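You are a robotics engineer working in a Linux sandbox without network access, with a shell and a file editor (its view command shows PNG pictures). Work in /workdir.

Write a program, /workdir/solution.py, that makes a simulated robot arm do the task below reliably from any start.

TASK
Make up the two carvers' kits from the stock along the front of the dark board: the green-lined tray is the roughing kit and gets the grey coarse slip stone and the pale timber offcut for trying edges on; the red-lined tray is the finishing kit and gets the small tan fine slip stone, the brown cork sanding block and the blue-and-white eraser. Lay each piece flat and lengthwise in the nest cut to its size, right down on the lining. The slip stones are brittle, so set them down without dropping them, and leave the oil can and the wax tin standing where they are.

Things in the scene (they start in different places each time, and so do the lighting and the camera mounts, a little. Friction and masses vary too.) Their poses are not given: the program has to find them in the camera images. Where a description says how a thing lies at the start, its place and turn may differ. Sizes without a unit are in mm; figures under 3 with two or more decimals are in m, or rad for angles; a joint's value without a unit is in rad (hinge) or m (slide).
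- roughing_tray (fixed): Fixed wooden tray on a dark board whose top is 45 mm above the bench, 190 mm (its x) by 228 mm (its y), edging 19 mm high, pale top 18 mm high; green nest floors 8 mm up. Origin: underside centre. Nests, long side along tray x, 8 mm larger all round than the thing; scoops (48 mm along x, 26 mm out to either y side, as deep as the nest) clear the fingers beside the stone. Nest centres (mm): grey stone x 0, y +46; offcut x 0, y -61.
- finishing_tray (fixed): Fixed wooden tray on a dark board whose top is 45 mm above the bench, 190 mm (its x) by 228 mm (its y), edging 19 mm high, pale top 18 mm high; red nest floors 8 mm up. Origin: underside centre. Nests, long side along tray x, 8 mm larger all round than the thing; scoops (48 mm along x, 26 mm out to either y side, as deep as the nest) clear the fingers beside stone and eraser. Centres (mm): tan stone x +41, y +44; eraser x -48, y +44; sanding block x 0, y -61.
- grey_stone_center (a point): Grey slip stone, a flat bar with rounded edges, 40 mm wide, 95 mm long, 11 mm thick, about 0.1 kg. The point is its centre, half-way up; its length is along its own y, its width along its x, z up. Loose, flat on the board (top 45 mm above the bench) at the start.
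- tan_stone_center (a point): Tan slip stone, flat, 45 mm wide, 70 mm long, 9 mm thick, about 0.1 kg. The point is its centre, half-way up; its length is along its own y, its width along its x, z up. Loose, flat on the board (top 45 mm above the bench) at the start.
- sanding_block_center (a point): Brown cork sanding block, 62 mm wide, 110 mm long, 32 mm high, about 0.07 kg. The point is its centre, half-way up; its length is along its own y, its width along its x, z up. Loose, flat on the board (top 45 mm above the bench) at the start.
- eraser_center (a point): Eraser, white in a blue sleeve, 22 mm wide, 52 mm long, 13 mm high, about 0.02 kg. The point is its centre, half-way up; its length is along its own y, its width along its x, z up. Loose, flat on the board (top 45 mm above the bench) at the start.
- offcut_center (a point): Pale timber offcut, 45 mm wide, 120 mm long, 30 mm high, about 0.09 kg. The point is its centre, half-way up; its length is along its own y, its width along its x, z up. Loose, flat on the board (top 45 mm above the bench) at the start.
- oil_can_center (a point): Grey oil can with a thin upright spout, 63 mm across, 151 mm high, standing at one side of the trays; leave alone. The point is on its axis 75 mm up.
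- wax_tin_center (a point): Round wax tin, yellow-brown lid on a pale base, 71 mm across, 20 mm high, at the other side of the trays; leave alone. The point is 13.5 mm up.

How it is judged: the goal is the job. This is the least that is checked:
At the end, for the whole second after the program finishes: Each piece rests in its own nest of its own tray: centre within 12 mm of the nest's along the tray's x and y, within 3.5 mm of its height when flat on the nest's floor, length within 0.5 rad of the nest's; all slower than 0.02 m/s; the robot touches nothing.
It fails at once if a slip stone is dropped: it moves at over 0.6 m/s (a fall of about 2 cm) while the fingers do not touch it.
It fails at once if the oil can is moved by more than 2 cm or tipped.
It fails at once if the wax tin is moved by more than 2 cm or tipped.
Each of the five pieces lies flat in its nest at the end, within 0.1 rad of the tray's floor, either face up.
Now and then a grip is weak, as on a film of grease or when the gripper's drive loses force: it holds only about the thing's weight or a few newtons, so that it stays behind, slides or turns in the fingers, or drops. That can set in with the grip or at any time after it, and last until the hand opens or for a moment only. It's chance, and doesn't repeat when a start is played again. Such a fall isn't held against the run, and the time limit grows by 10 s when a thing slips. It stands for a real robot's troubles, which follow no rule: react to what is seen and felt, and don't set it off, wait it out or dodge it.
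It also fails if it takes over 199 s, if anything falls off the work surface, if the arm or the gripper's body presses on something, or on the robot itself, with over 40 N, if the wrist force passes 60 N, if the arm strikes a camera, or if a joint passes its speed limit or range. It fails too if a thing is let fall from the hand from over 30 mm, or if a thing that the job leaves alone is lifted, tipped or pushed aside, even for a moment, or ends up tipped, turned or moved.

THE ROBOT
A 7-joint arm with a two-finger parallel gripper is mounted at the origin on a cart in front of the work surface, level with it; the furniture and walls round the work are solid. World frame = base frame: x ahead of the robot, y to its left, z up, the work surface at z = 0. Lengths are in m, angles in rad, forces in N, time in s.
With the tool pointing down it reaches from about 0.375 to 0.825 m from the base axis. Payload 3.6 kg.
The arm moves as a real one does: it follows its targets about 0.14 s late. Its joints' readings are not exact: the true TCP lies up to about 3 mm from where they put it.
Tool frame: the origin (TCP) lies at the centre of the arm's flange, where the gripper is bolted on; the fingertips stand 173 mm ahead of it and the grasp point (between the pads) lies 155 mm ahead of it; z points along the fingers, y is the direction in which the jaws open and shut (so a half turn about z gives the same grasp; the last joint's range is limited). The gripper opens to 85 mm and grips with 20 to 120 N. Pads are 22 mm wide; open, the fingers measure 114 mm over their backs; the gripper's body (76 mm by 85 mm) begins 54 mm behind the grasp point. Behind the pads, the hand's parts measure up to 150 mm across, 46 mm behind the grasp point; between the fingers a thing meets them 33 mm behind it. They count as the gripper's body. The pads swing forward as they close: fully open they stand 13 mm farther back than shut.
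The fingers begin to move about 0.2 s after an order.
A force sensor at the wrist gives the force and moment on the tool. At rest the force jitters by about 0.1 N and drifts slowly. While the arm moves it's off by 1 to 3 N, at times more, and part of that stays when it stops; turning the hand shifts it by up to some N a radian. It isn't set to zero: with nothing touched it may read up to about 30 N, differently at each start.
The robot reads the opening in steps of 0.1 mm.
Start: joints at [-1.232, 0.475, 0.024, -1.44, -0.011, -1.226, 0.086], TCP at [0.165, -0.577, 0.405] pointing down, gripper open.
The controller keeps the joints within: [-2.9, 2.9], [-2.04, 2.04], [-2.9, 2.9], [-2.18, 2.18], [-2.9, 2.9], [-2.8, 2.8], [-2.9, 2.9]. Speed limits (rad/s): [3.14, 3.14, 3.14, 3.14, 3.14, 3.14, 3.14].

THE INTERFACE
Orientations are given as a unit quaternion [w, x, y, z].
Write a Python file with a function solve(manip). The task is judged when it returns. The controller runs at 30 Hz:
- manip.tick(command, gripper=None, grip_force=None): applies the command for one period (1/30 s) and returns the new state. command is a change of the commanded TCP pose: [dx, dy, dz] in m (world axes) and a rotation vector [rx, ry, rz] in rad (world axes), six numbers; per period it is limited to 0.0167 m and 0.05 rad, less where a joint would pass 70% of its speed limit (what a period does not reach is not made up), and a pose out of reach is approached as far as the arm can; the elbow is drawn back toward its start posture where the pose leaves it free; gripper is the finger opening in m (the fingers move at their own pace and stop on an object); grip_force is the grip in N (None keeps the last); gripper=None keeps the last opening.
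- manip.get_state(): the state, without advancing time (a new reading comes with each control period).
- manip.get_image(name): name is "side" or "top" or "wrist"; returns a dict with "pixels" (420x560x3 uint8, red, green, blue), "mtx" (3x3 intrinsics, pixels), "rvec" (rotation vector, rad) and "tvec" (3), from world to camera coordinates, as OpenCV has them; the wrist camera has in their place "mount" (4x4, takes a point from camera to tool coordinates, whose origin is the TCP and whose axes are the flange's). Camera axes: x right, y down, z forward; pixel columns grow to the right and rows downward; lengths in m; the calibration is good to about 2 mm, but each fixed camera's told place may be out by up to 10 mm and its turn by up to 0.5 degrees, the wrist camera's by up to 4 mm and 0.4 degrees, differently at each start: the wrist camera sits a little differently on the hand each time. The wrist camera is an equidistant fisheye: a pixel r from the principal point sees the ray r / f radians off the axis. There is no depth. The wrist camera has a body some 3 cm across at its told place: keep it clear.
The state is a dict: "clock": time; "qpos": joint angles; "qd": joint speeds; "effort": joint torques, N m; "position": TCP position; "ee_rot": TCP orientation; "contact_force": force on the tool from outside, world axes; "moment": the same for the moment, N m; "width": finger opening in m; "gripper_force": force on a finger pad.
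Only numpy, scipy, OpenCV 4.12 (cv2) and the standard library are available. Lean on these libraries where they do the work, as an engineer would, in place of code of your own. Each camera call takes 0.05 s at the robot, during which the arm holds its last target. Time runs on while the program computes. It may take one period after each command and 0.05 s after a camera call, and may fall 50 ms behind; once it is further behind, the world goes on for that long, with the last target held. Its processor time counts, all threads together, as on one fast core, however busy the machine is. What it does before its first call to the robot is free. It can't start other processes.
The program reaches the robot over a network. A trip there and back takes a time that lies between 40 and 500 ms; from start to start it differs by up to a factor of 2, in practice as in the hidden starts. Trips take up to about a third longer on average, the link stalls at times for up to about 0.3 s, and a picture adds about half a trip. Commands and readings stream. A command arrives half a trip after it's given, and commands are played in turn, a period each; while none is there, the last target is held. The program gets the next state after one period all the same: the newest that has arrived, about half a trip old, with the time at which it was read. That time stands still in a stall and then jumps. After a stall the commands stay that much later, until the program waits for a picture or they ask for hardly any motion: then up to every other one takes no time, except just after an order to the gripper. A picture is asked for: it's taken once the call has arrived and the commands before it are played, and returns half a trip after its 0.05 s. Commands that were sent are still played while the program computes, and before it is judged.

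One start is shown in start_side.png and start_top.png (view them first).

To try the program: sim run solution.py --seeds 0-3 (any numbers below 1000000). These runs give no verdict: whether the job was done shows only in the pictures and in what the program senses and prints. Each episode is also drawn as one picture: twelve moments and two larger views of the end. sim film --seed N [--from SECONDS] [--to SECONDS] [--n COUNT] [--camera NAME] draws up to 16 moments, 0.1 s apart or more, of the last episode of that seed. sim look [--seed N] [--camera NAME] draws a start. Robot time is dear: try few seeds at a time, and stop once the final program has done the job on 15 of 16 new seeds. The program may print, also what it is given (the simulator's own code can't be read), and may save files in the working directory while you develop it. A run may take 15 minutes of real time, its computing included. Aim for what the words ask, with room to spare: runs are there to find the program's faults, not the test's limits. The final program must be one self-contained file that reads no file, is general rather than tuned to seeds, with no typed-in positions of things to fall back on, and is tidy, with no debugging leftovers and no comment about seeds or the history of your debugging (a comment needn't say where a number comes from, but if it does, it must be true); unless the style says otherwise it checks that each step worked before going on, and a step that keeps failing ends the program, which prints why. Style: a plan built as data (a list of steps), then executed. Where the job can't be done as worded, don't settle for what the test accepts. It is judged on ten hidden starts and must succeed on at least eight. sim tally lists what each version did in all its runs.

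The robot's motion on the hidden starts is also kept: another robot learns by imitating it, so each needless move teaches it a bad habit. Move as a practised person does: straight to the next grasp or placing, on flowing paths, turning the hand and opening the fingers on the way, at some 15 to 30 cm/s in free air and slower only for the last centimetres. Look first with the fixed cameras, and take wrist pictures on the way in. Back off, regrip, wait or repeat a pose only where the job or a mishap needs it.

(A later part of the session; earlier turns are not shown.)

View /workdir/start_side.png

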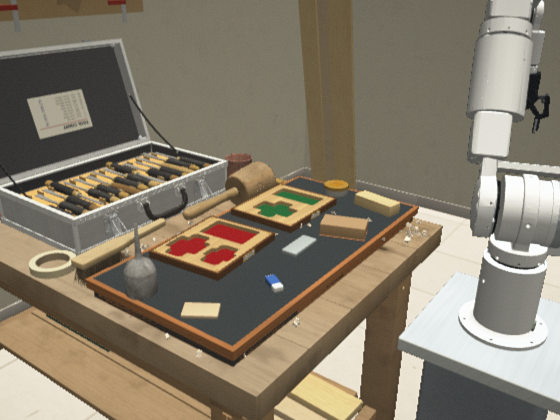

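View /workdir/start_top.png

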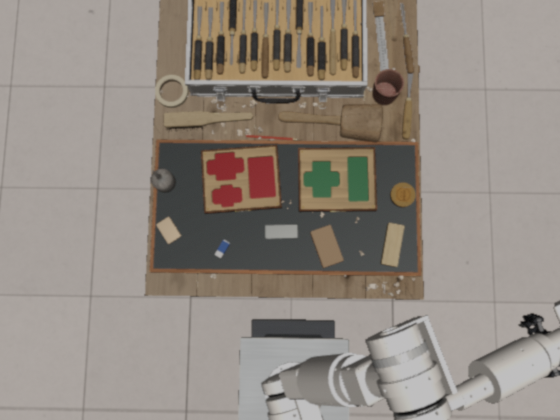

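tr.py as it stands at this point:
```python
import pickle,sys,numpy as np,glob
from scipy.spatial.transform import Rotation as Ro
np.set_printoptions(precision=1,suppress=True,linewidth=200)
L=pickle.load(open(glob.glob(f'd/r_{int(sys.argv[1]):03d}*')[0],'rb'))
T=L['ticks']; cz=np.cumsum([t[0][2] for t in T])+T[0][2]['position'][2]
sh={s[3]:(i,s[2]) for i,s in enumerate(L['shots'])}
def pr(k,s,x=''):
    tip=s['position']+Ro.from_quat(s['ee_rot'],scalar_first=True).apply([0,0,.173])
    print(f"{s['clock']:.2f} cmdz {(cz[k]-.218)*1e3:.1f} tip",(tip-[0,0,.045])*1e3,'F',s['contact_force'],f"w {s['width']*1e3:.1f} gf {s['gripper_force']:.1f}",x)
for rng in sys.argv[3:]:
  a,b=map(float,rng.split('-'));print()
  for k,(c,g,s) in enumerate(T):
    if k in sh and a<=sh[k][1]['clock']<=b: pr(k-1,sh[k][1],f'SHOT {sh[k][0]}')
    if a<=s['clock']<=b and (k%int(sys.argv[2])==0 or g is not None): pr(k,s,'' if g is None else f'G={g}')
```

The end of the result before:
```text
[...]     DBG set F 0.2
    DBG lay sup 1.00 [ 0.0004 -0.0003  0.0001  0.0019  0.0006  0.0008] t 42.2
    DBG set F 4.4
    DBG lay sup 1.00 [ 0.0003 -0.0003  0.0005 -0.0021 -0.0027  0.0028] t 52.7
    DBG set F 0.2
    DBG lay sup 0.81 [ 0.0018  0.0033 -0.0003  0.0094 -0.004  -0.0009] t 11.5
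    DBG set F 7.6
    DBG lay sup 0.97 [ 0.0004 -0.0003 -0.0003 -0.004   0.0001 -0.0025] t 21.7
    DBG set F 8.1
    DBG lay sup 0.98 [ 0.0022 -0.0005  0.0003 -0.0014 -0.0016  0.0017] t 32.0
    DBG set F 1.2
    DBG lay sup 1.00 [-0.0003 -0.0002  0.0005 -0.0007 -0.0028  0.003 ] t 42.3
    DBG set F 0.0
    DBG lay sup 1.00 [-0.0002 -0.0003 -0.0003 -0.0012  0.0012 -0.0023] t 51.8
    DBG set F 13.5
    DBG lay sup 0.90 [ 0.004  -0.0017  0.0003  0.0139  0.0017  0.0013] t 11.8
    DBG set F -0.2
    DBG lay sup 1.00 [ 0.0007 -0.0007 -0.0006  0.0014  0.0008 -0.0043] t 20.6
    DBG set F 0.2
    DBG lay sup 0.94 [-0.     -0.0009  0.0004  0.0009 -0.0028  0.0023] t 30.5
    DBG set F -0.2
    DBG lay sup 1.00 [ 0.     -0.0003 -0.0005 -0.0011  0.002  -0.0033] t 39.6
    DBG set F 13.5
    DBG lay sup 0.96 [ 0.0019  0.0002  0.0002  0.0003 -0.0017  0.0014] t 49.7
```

```bash
cd /workdir; grep -E "^seed 20:" -A14 log4.txt | cut -c1-170; grep -E "eraser: (not|it has)" -B3 -A3 log4.txt | cut -c1-170; python3 - <<'E'
import subprocess,cv2,numpy as np
o=[]
for a in(['14','2','3','4','12'],['16','16','8','7','6'],['18','2','3','4','1'],['19','2','3','4','1']):
    subprocess.run(['python3','show.py']+a);m=cv2.imread('m.png');o.append(np.hstack([m[:420],m[420:]]))
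cv2.imwrite('m.png',np.vstack(o))
E
```

View /workdir/m.png

```text
seed 20: ran (50.4 s, 0.24 s of it while the program computed)
  peaks (forces smoothed over 0.04 s; joint_speed as a share of its limit): {'wrist_N': 14.43, 'joint_speed': 0.49}
  printed:
    DBG approach offcut sup 0.99 seen [ 0.3731 -0.2679  0.0607 -1.5597  0.      0.    ] d [0.0019 0.0094 0.0007] cost 0.71 op 0.069 pal [ 0.1738 -0.4039  5.136   0.1714 -
    DBG grasp w 0.0444 gf 27.7 F 5.5 err [-0.0004  0.0003 -0.0003  0.001  -0.0002  0.0003] cost 0.62 room 0.0742
    DBG   inhand sup 0.97 [-0.0003  0.0002  0.0034  0.0007  0.0065  0.0002] exp [ 0.0003  0.      0.0036 -0.001   0.0002 -0.0003]
    DBG   tray sup 0.97 d [ 0.0011 -0.0024 -0.0023 -0.0033  0.0018  0.0027]
    DBG set F 6.9
    DBG lay sup 0.96 [-0.0026  0.0057 -0.      0.0082 -0.0002 -0.0002] t 10.6
    DBG approach grey stone sup 1.00 seen [ 0.4134  0.3274  0.0508 -1.2591  0.     -0.    ] d [0.004  0.001  0.0003] cost 1.07 op 0.064 pal [-0.0182 -0.0346  5.145  -0.01
    DBG grasp w 0.0393 gf 26.9 F 12.5 err [ 0.0003 -0.0004 -0.0014  0.0011 -0.002  -0.0014] cost 0.68 room 0.0761
    DBG   inhand sup 1.00 [-0.0003  0.      0.0075 -0.0006  0.0051  0.0056] exp [-0.0004  0.      0.0065 -0.0011  0.0021  0.0014]
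    DBG   tray sup 1.00 d [-0.0007  0.0032 -0.0017  0.0086  0.0052  0.0004]
    DBG set F 8.6
    DBG lay sup 0.98 [-0.0009 -0.0012  0.0005 -0.0031 -0.0014  0.0025] t 20.3
    DBG approach eraser sup 0.86 seen [ 0.379  -0.3261  0.0491  0.28    0.     -0.    ] d [ 0.0058 -0.0088 -0.0024] cost 0.74 op 0.046 pal [ 0.0125 -0.0166  5.3232 -0.465
    DBG grasp w 0.0207 gf 25.2 F -0.4 err [ 0.0016 -0.0009  0.0006 -0.0009 -0.0027 -0.0024] cost 0.25 room 0.0689
    DBG   inhand sup 0.57 [-0.0013  0.      0.0039  0.0009  0.0027  0.0024] exp [-0.0013  0.      0.0039  0.0009  0.0027  0.0024]
    eraser: not made out in the hand, going by the feel of the grip
    DBG   tray sup 1.00 d [ 0.006  -0.0024 -0.0012  0.0036 -0.0026  0.003 ]
    DBG set F 0.2
    DBG lay sup 0.81 [ 0.0018  0.0033 -0.0003  0.0094 -0.004  -0.0009] t 11.5
--
    DBG approach eraser sup 0.92 seen [ 0.3978 -0.2806  0.0511 -0.3882  0.     -0.    ] d [ 0.0078  0.0049 -0.0004] cost 0.40 op 0.046 pal [-0.4987  0.5371  4.569  -0.002
    DBG grasp w 0.0207 gf 25.2 F 0.2 err [ 0.0007 -0.0003  0.0004 -0.0008 -0.0009  0.0003] cost 0.14 room 0.0871
    DBG   inhand sup 0.74 [-0.0014  0.0046 -0.0003 -0.012   0.0412 -0.0183] exp [-0.0008  0.      0.0041  0.0008  0.0009 -0.0003]
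    eraser: it has shifted in the fingers, allowing for that
    DBG [-0.0014  0.0046 -0.0003 -0.012   0.0412 -0.0183] [ 0.      0.0049 -0.001  -0.0146  0.2306 -0.019 ]
    DBG   tray sup 0.98 d [ 0.0042  0.0008 -0.0016  0.002  -0.0009  0.0053]
    DBG set F 13.5
```

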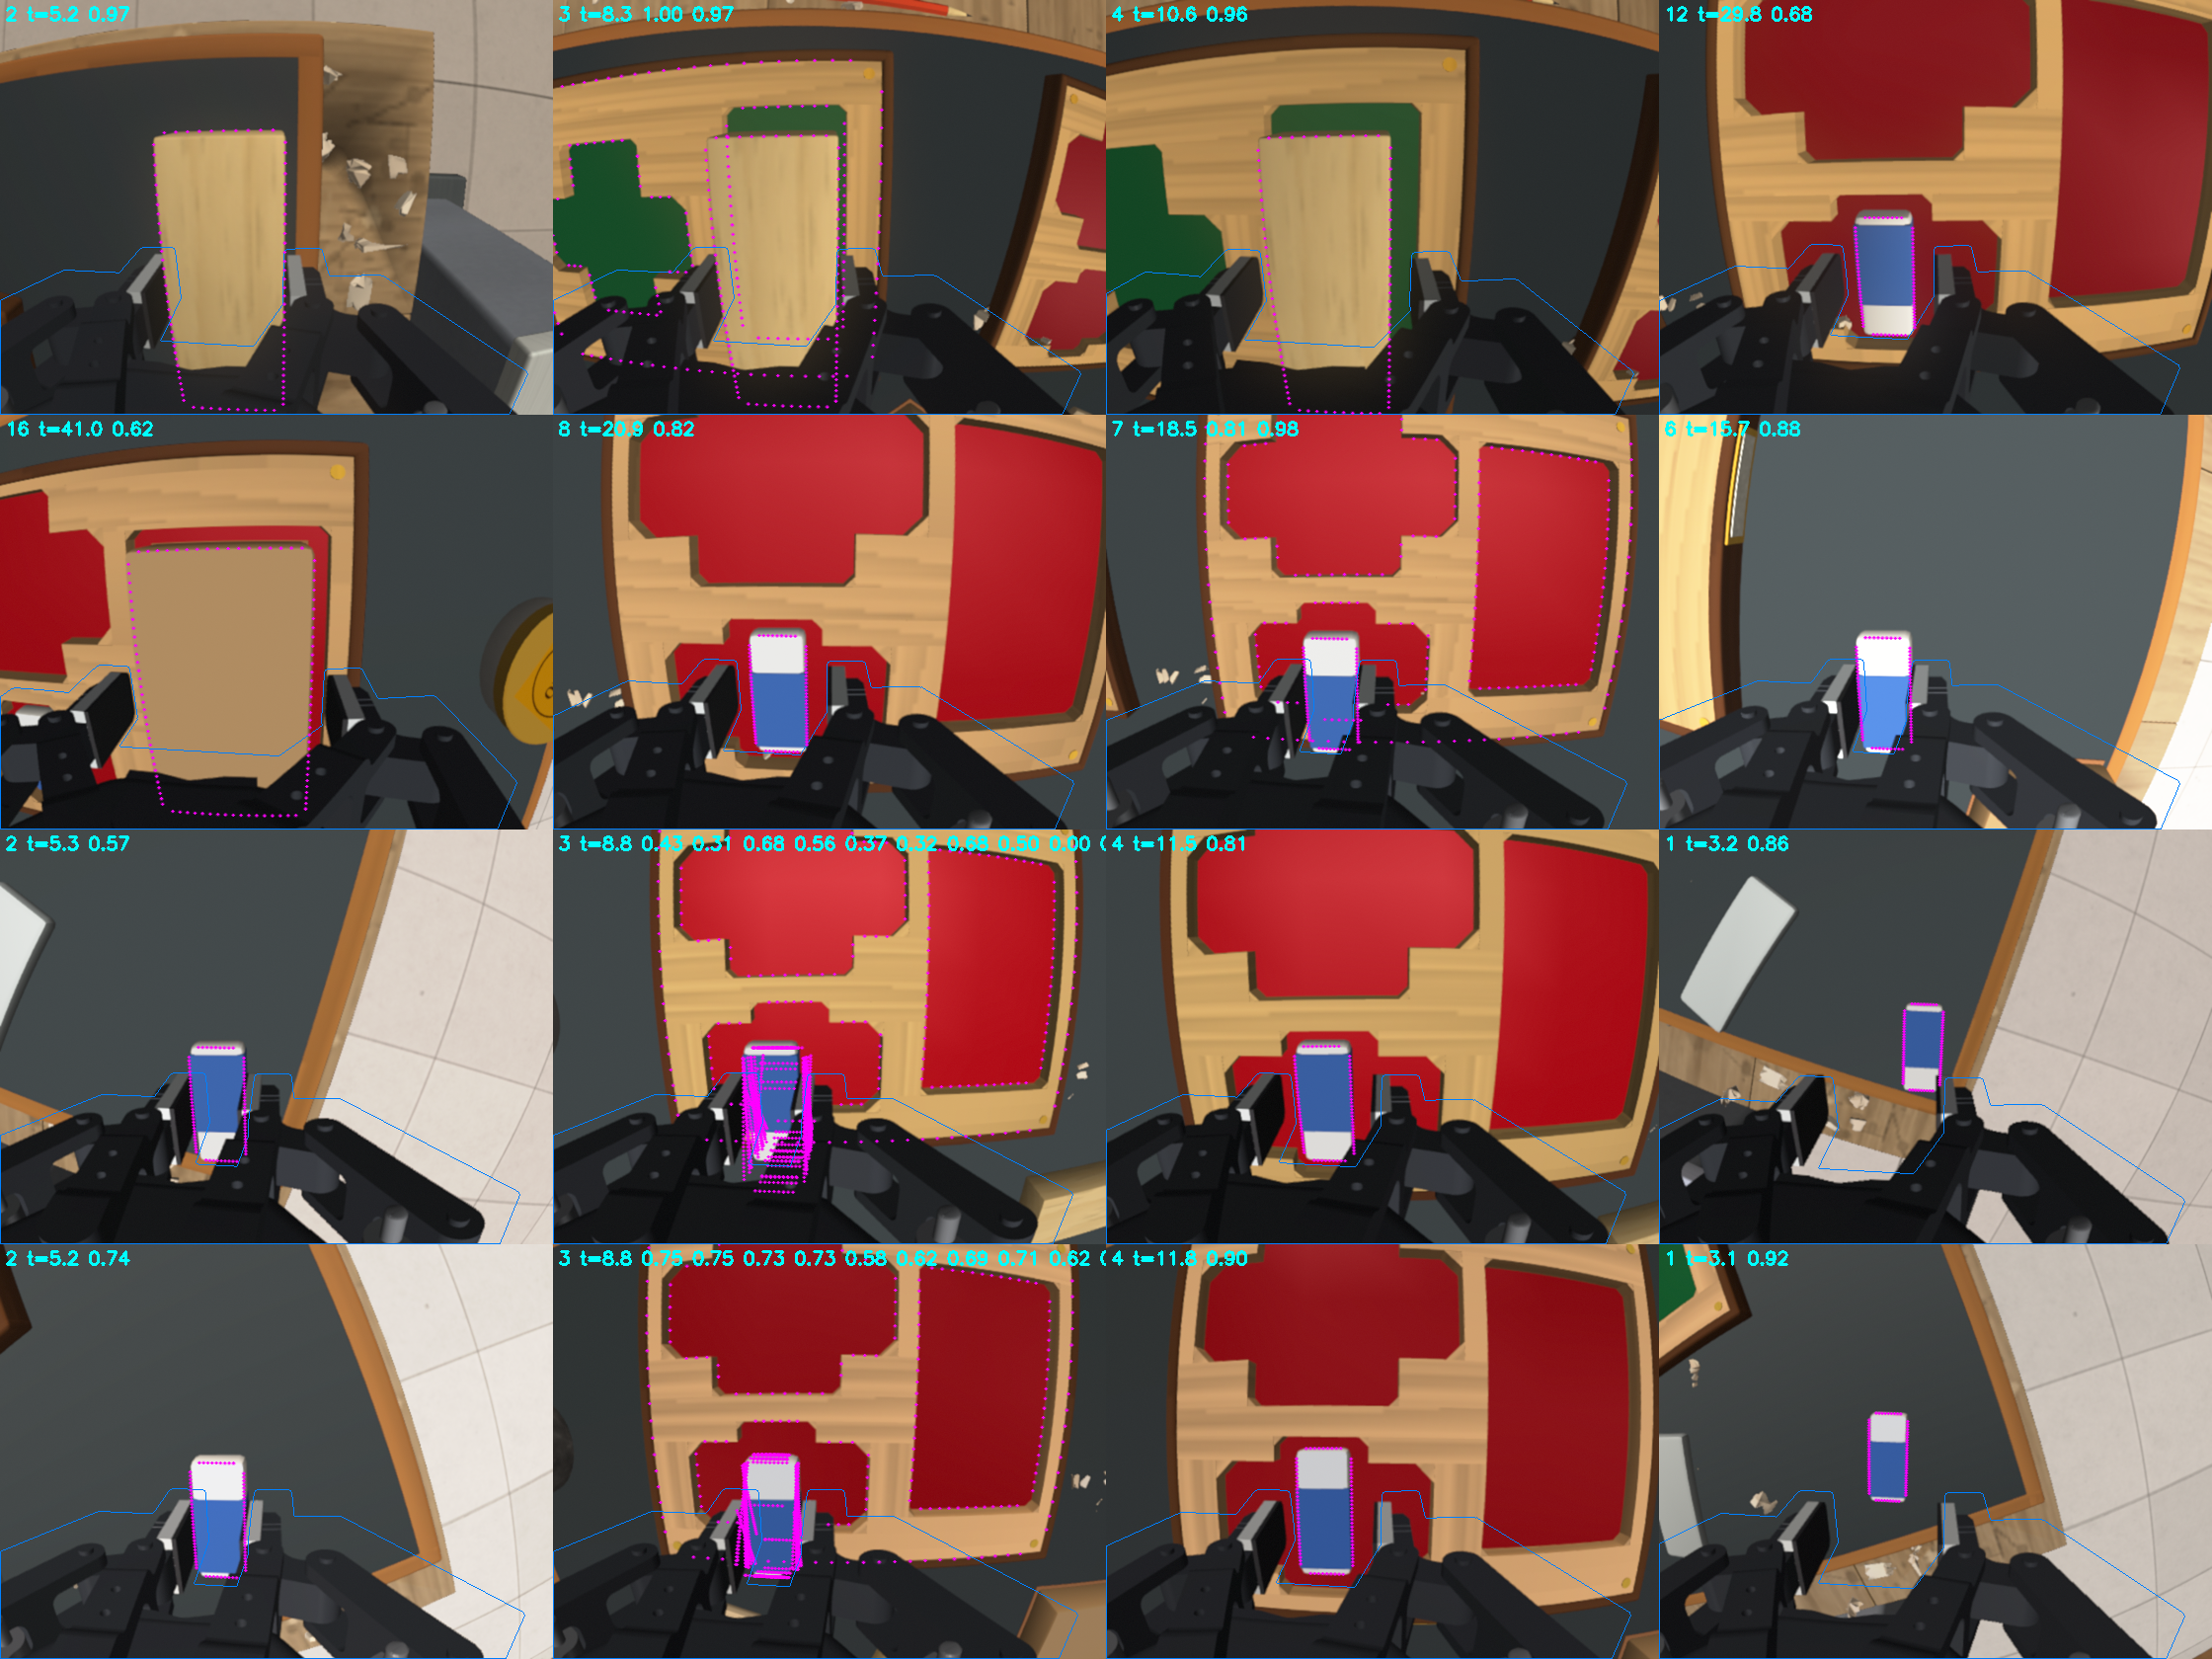

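```bash
cd /workdir; python3 tr.py 14 3 7.4-11.0; cat > off.py <<'E'
import pickle,glob,numpy as np,sys
from scipy.spatial.transform import Rotation as Ro
np.set_printoptions(precision=1,suppress=True,linewidth=200)
for r in sys.argv[1:]:
    L=pickle.load(open(glob.glob(f'd/r_{int(r):03d}*')[0],'rb'));T=L['ticks'];s0=L['shots'][0][2]
    p=s0['position'].copy();R=Ro.from_quat(s0['ee_rot'],scalar_first=True);C=[]
    for c,_,_ in T: p=p+c[:3];R=Ro.from_rotvec(c[3:])*R;C.append((p,R))
    print('run',r)
    for i,(n,im,s,k) in enumerate(L['shots'][1:]):
        p,R=C[k-1];Rm=Ro.from_quat(s['ee_rot'],scalar_first=True)
        print(i+1,'tcp',(s['position']-p)*1e3,'rot',(Rm*R.inv()).as_rotvec()*1e3,'tip',(s['position']+Rm.apply([0,0,.173])-p-R.apply([0,0,.173]))*1e3,'qd',abs(s['qd']).max().round(3),s['qpos'])
E
python3 off.py 14 18
```

```text

7.44 cmdz 56.4 tip [566.7  36.6  71.7] F [11.6 -4.5  1.1] w 44.4 gf 26.8 
7.55 cmdz 53.2 tip [580.   58.9  71.8] F [11.4 -5.8  1.4] w 44.4 gf 26.8 
7.64 cmdz 52.7 tip [592.5  76.4  71. ] F [11.3 -5.7  1.3] w 44.4 gf 26.8 
7.72 cmdz 52.7 tip [600.9  89.3  69.2] F [10.6 -4.7  1.9] w 44.4 gf 26.9 
8.29 cmdz 52.7 tip [613.7 100.4  55.6] F [10.7 -6.9  2. ] w 44.4 gf 26.8 SHOT 3
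8.32 cmdz 52.7 tip [613.7 100.6  55.5] F [10.3 -6.3  1.7] w 44.4 gf 26.8 
8.40 cmdz 52.7 tip [613.4 102.6  55.4] F [10.3 -5.8  1.9] w 44.4 gf 26.8 
8.51 cmdz 49.8 tip [613.2 104.7  55.3] F [10.6 -6.2  1.4] w 44.4 gf 26.8 
8.60 cmdz 41.6 tip [613.  106.2  55.3] F [10.4 -5.5  1.8] w 44.4 gf 26.8 
8.72 cmdz 33.0 tip [612.9 106.9  55.3] F [10.5 -5.6  1.8] w 44.4 gf 26.8 
8.82 cmdz 29.3 tip [613.3 107.4  54.3] F [10.3 -5.9  2.4] w 44.4 gf 26.8 
8.93 cmdz 27.8 tip [613.9 108.4  49.9] F [ 9.9 -5.7  1.9] w 44.4 gf 26.8 
9.00 cmdz 25.8 tip [614.9 109.4  46.5] F [10.6 -5.9  2. ] w 44.4 gf 26.8 
9.12 cmdz 23.5 tip [615.5 110.2  39. ] F [10.9 -6.2  1.6] w 44.4 gf 26.8 
9.22 cmdz 21.2 tip [614.4 110.1  33.6] F [10.5 -5.4  1.5] w 44.4 gf 26.8 
9.32 cmdz 19.3 tip [614.2 110.3  31.3] F [10.5 -5.8  1.7] w 44.4 gf 26.8 
9.39 cmdz 17.8 tip [613.9 110.9  29.8] F [10.6 -5.6  2.4] w 44.4 gf 26.8 
9.53 cmdz 16.9 tip [613.7 111.1  26.8] F [10.5 -6.   2.1] w 44.4 gf 26.8 
9.62 cmdz 16.6 tip [613.5 110.9  24.5] F [10.7 -5.9  1.7] w 44.4 gf 26.8 
9.67 cmdz 16.5 tip [613.5 110.7  23.6] F [10.3 -5.8  2. ] w 44.4 gf 26.8 
9.70 cmdz 16.5 tip [613.4 110.5  22.9] F [10.5 -5.9  2.1] w 44.4 gf 26.8 G=0.061
9.81 cmdz 16.5 tip [613.2 109.8  20.9] F [10.2 -5.9  2. ] w 44.4 gf 26.8 
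9.90 cmdz 16.5 tip [612.8 109.4  19.7] F [10.5 -6.   2. ] w 44.4 gf 26.8 
9.98 cmdz 16.5 tip [612.6 109.2  19.1] F [10.7 -5.5  6.6] w 44.4 gf 27.4 
10.10 cmdz 16.5 tip [612.5 109.2  19.1] F [11.1 -5.6  8.3] w 44.4 gf 27.6 
10.63 cmdz 16.5 tip [612.9 109.1  18.8] F [10.6 -5.7  2.6] w 61.0 gf 0.0 SHOT 4
10.67 cmdz 16.6 tip [613.  109.1  18.8] F [10.5 -5.8  2.5] w 61.0 gf 0.0 
10.78 cmdz 19.0 tip [613.2 109.   19. ] F [10.6 -5.7  2.7] w 61.0 gf 0.0 
10.88 cmdz 27.9 tip [613.3 109.   19. ] F [10.5 -5.9  2.8] w 61.0 gf 0.0 
10.97 cmdz 43.0 tip [613.4 109.   19. ] F [10.6 -5.8  2.3] w 61.0 gf 0.0 
run 14
1 tcp [-1.2  0.6  2.7] rot [-2.7  4.2 -1.8] tip [-1.9  0.1  2.7] qd 0.006 [-0.5  0.4 -0.  -2.   0.  -0.8  1. ]
2 tcp [-1.7  0.9  2.4] rot [-3.   3.9 -0.8] tip [-2.4  0.4  2.4] qd 0.005 [-0.5  0.5 -0.  -2.   0.  -0.7  1. ]
3 tcp [-0.5 -4.6  2.9] rot [-6.3 -2.3 -8.4] tip [-0.1 -5.6  2.9] qd 0.032 [ 0.1  0.6  0.3 -1.6 -0.2 -1.   0.4]
4 tcp [-1.5  0.7  2.3] rot [-4.5 -1.4 -0.9] tip [-1.2 -0.1  2.3] qd 0.015 [ 0.2  0.7  0.1 -1.6 -0.1 -0.9  0.3]
5 tcp [-1.4  1.   3.5] rot [-2.4  3.  -1.5] tip [-1.9  0.6  3.5] qd 0.015 [ 0.9  0.5 -0.2 -1.8  0.1 -0.9  1.9]
6 tcp [-1.   1.1  2.1] rot [-4.8  3.7 -0.4] tip [-1.6  0.2  2.1] qd 0.004 [ 0.8  0.6 -0.1 -1.8  0.1 -0.7  1.9]
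7 tcp [-2.4  3.9  2.9] rot [-3.8 -3.2  5.4] tip [-1.8  3.3  2.9] qd 0.03 [ 0.3  0.7  0.2 -1.5 -0.1 -1.   0.5]
8 tcp [-1.6  0.5  2.2] rot [-4.9 -1.1 -1. ] tip [-1.4 -0.3  2.2] qd 0.007 [ 0.3  0.7  0.1 -1.5 -0.1 -0.9  0.4]
9 tcp [-1.1  0.6  3.8] rot [-2.7 -5.1 -1.1] tip [-0.2  0.1  3.8] qd 0.01 [ 0.5  0.4  0.1 -1.9 -0.  -0.9  0.3]
10 tcp [-1.6  0.4  2.2] rot [-3.9 -3.  -1.4] tip [-1.1 -0.3  2.2] qd 0.008 [ 0.5  0.5 -0.  -1.9  0.  -0.7  0.3]
11 tcp [-0.9  1.   3. ] rot [-4.1 -2.8 -0.6] tip [-0.4  0.2  3. ] qd 0.009 [-0.   0.6 -0.1 -1.7  0.1 -0.9 -0. ]
12 tcp [-1.2  0.6  2. ] rot [-4.5 -0.7 -1.1] tip [-1.1 -0.2  2. ] qd 0.001 [-0.   0.6 -0.1 -1.7  0.  -0.8  0. ]
13 tcp [-1.   1.8  3.6] rot [-4.5  0.1  1.8] tip [-1.   1.   3.6] qd 0.008 [ 0.4  0.4 -0.2 -2.   0.1 -0.8  0.8]
14 tcp [-0.8  0.2  2.8] rot [-4.6 -0.5 -1.6] tip [-0.7 -0.6  2.8] qd 0.001 [ 0.3  0.5 -0.2 -2.1  0.1 -0.6  0.8]
15 tcp [-1.4  1.3  2.8] rot [-4.3 -1.9  0. ] tip [-1.   0.6  2.8] qd 0.006 [-0.3  0.7  0.  -1.5 -0.  -1.  -0.1]
16 tcp [-1.3  0.5  2.5] rot [-4.7 -1.3 -1.2] tip [-1.1 -0.3  2.5] qd 0.001 [-0.3  0.7  0.  -1.5 -0.  -0.9 -0.1]
17 tcp [-0.5  1.8  3.1] rot [-4.9  0.   1.6] tip [-0.5  0.9  3.1] qd 0.009 [-0.1  0.4 -0.2 -2.   0.1 -0.8  0.2]
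18 tcp [-1.   0.3  2.8] rot [-5.6 -1.5 -1.7] tip [-0.7 -0.7  2.8] qd 0.001 [-0.1  0.5 -0.1 -2.1  0.1 -0.6  0.2]
19 tcp [-1.5 -1.   2.7] rot [-4.2 -2.2 -3.1] tip [-1.1 -1.7  2.7] qd 0.023 [-0.1  0.7  0.1 -1.4 -0.  -1.   0.1]
20 tcp [-1.3  0.7  2.5] rot [-4.6 -1.6 -1. ] tip [-1.  -0.1  2.5] qd 0.001 [-0.1  0.7  0.  -1.5 -0.  -0.9  0.1]
run 18
1 tcp [-2.2  1.5  1.8] rot [-1.8 -0.2 -0. ] tip [-2.2  1.1  1.8] qd 0.028 [-0.8  0.4  0.2 -2.  -0.1 -0.8 -0.8]
2 tcp [-1.2  0.8  2.4] rot [-3.4 -3.4 -0.9] tip [-0.6  0.2  2.4] qd 0.01 [-0.7  0.5  0.1 -1.9 -0.1 -0.7 -0.8]
3 tcp [-1.1  0.3  3. ] rot [-5.3 -2.7 -1.5] tip [-0.7 -0.6  3. ] qd 0.013 [ 0.4  0.6  0.1 -1.6 -0.  -0.9  0.5]
4 tcp [-1.7  0.4  2.1] rot [-4.9 -1.1 -1. ] tip [-1.6 -0.5  2.1] qd 0.003 [ 0.4  0.7  0.  -1.6 -0.  -0.8  0.4]
5 tcp [-1.5  0.8  3.5] rot [ 1.8 -5.8  0.2] tip [-0.5  1.1  3.5] qd 0.019 [ 0.4  0.3  0.1 -2.1 -0.1 -0.8 -0.8]
6 tcp [-1.1  0.6  2.5] rot [ 2.2 -5.9 -1.3] tip [-0.   1.   2.5] qd 0.008 [ 0.5  0.4 -0.  -2.1  0.  -0.6 -0.9]
7 tcp [-0.7  1.5  2.5] rot [-4.1 -2.6 -0.7] tip [-0.2  0.8  2.5] qd 0.017 [ 0.4  0.8 -0.2 -1.3  0.1 -1.1  0.3]
8 tcp [-1.2  0.6  2. ] rot [-4.7 -1.4 -1.1] tip [-0.9 -0.2  2. ] qd 0.007 [ 0.4  0.8 -0.  -1.3  0.  -1.   0.3]
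9 tcp [-1.7  0.1  3. ] rot [ 1.4 -4.7  0. ] tip [-0.9  0.4  3. ] qd 0.021 [ 0.7  0.4  0.2 -1.8 -0.1 -0.9 -0.6]
10 tcp [-1.4  0.4  2.3] rot [ 1.5 -3.7 -1. ] tip [-0.8  0.7  2.3] qd 0.007 [ 0.7  0.6  0.1 -1.8 -0.1 -0.7 -0.7]
11 tcp [-0.3  1.   2.8] rot [-3.9 -3.6 -1.4] tip [0.4 0.3 2.8] qd 0.015 [ 0.4  0.7 -0.2 -1.5  0.2 -1.   0.1]
12 tcp [-1.3  0.7  1.4] rot [-5.  -0.1 -0.8] tip [-1.3 -0.2  1.4] qd 0.013 [ 0.3  0.7 -0.1 -1.6  0.1 -0.9  0.2]
13 tcp [-1.  -0.2  2.9] rot [-2.   4.  -3.2] tip [-1.7 -0.5  2.9] qd 0.037 [ 0.4  0.4 -0.4 -1.9  0.2 -0.8  1.4]
14 tcp [-0.7  0.9  1.9] rot [-3.7  5.9 -1.1] tip [-1.7  0.2  1.9] qd 0.011 [ 0.3  0.5 -0.3 -2.   0.2 -0.7  1.4]
15 tcp [-0.7  2.5  2.9] rot [-4.6 -3.   3.1] tip [-0.2  1.7  2.9] qd 0.017 [-0.3  0.6  0.1 -1.5 -0.1 -1.  -0.2]
16 tcp [-1.8  0.8  2.1] rot [-3.8 -1.  -1. ] tip [-1.6  0.1  2.1] qd 0.009 [-0.3  0.7  0.1 -1.5 -0.1 -0.9 -0.3]
17 tcp [-1.2  0.4  2.9] rot [-4.8 -1.  -2.2] tip [-1.1 -0.5  2.9] qd 0.003 [-0.3  0.4 -0.1 -2.   0.1 -0.8 -0.1]
18 tcp [-0.9  0.4  2.8] rot [-5.8 -2.4 -1.1] tip [-0.5 -0.6  2.8] qd 0.001 [-0.3  0.5 -0.1 -2.   0.1 -0.6 -0.1]
19 tcp [-1.1  0.8  2.8] rot [-5.  -2.5  0.6] tip [-0.7 -0.   2.8] qd 0.011 [-0.1  0.6  0.1 -1.6 -0.  -0.9 -0.1]
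20 tcp [-1.7  0.7  2.2] rot [-4.1 -1.6 -1. ] tip [-1.4 -0.1  2.2] qd 0.002 [-0.1  0.7  0.  -1.6 -0.  -0.9 -0.1]
```

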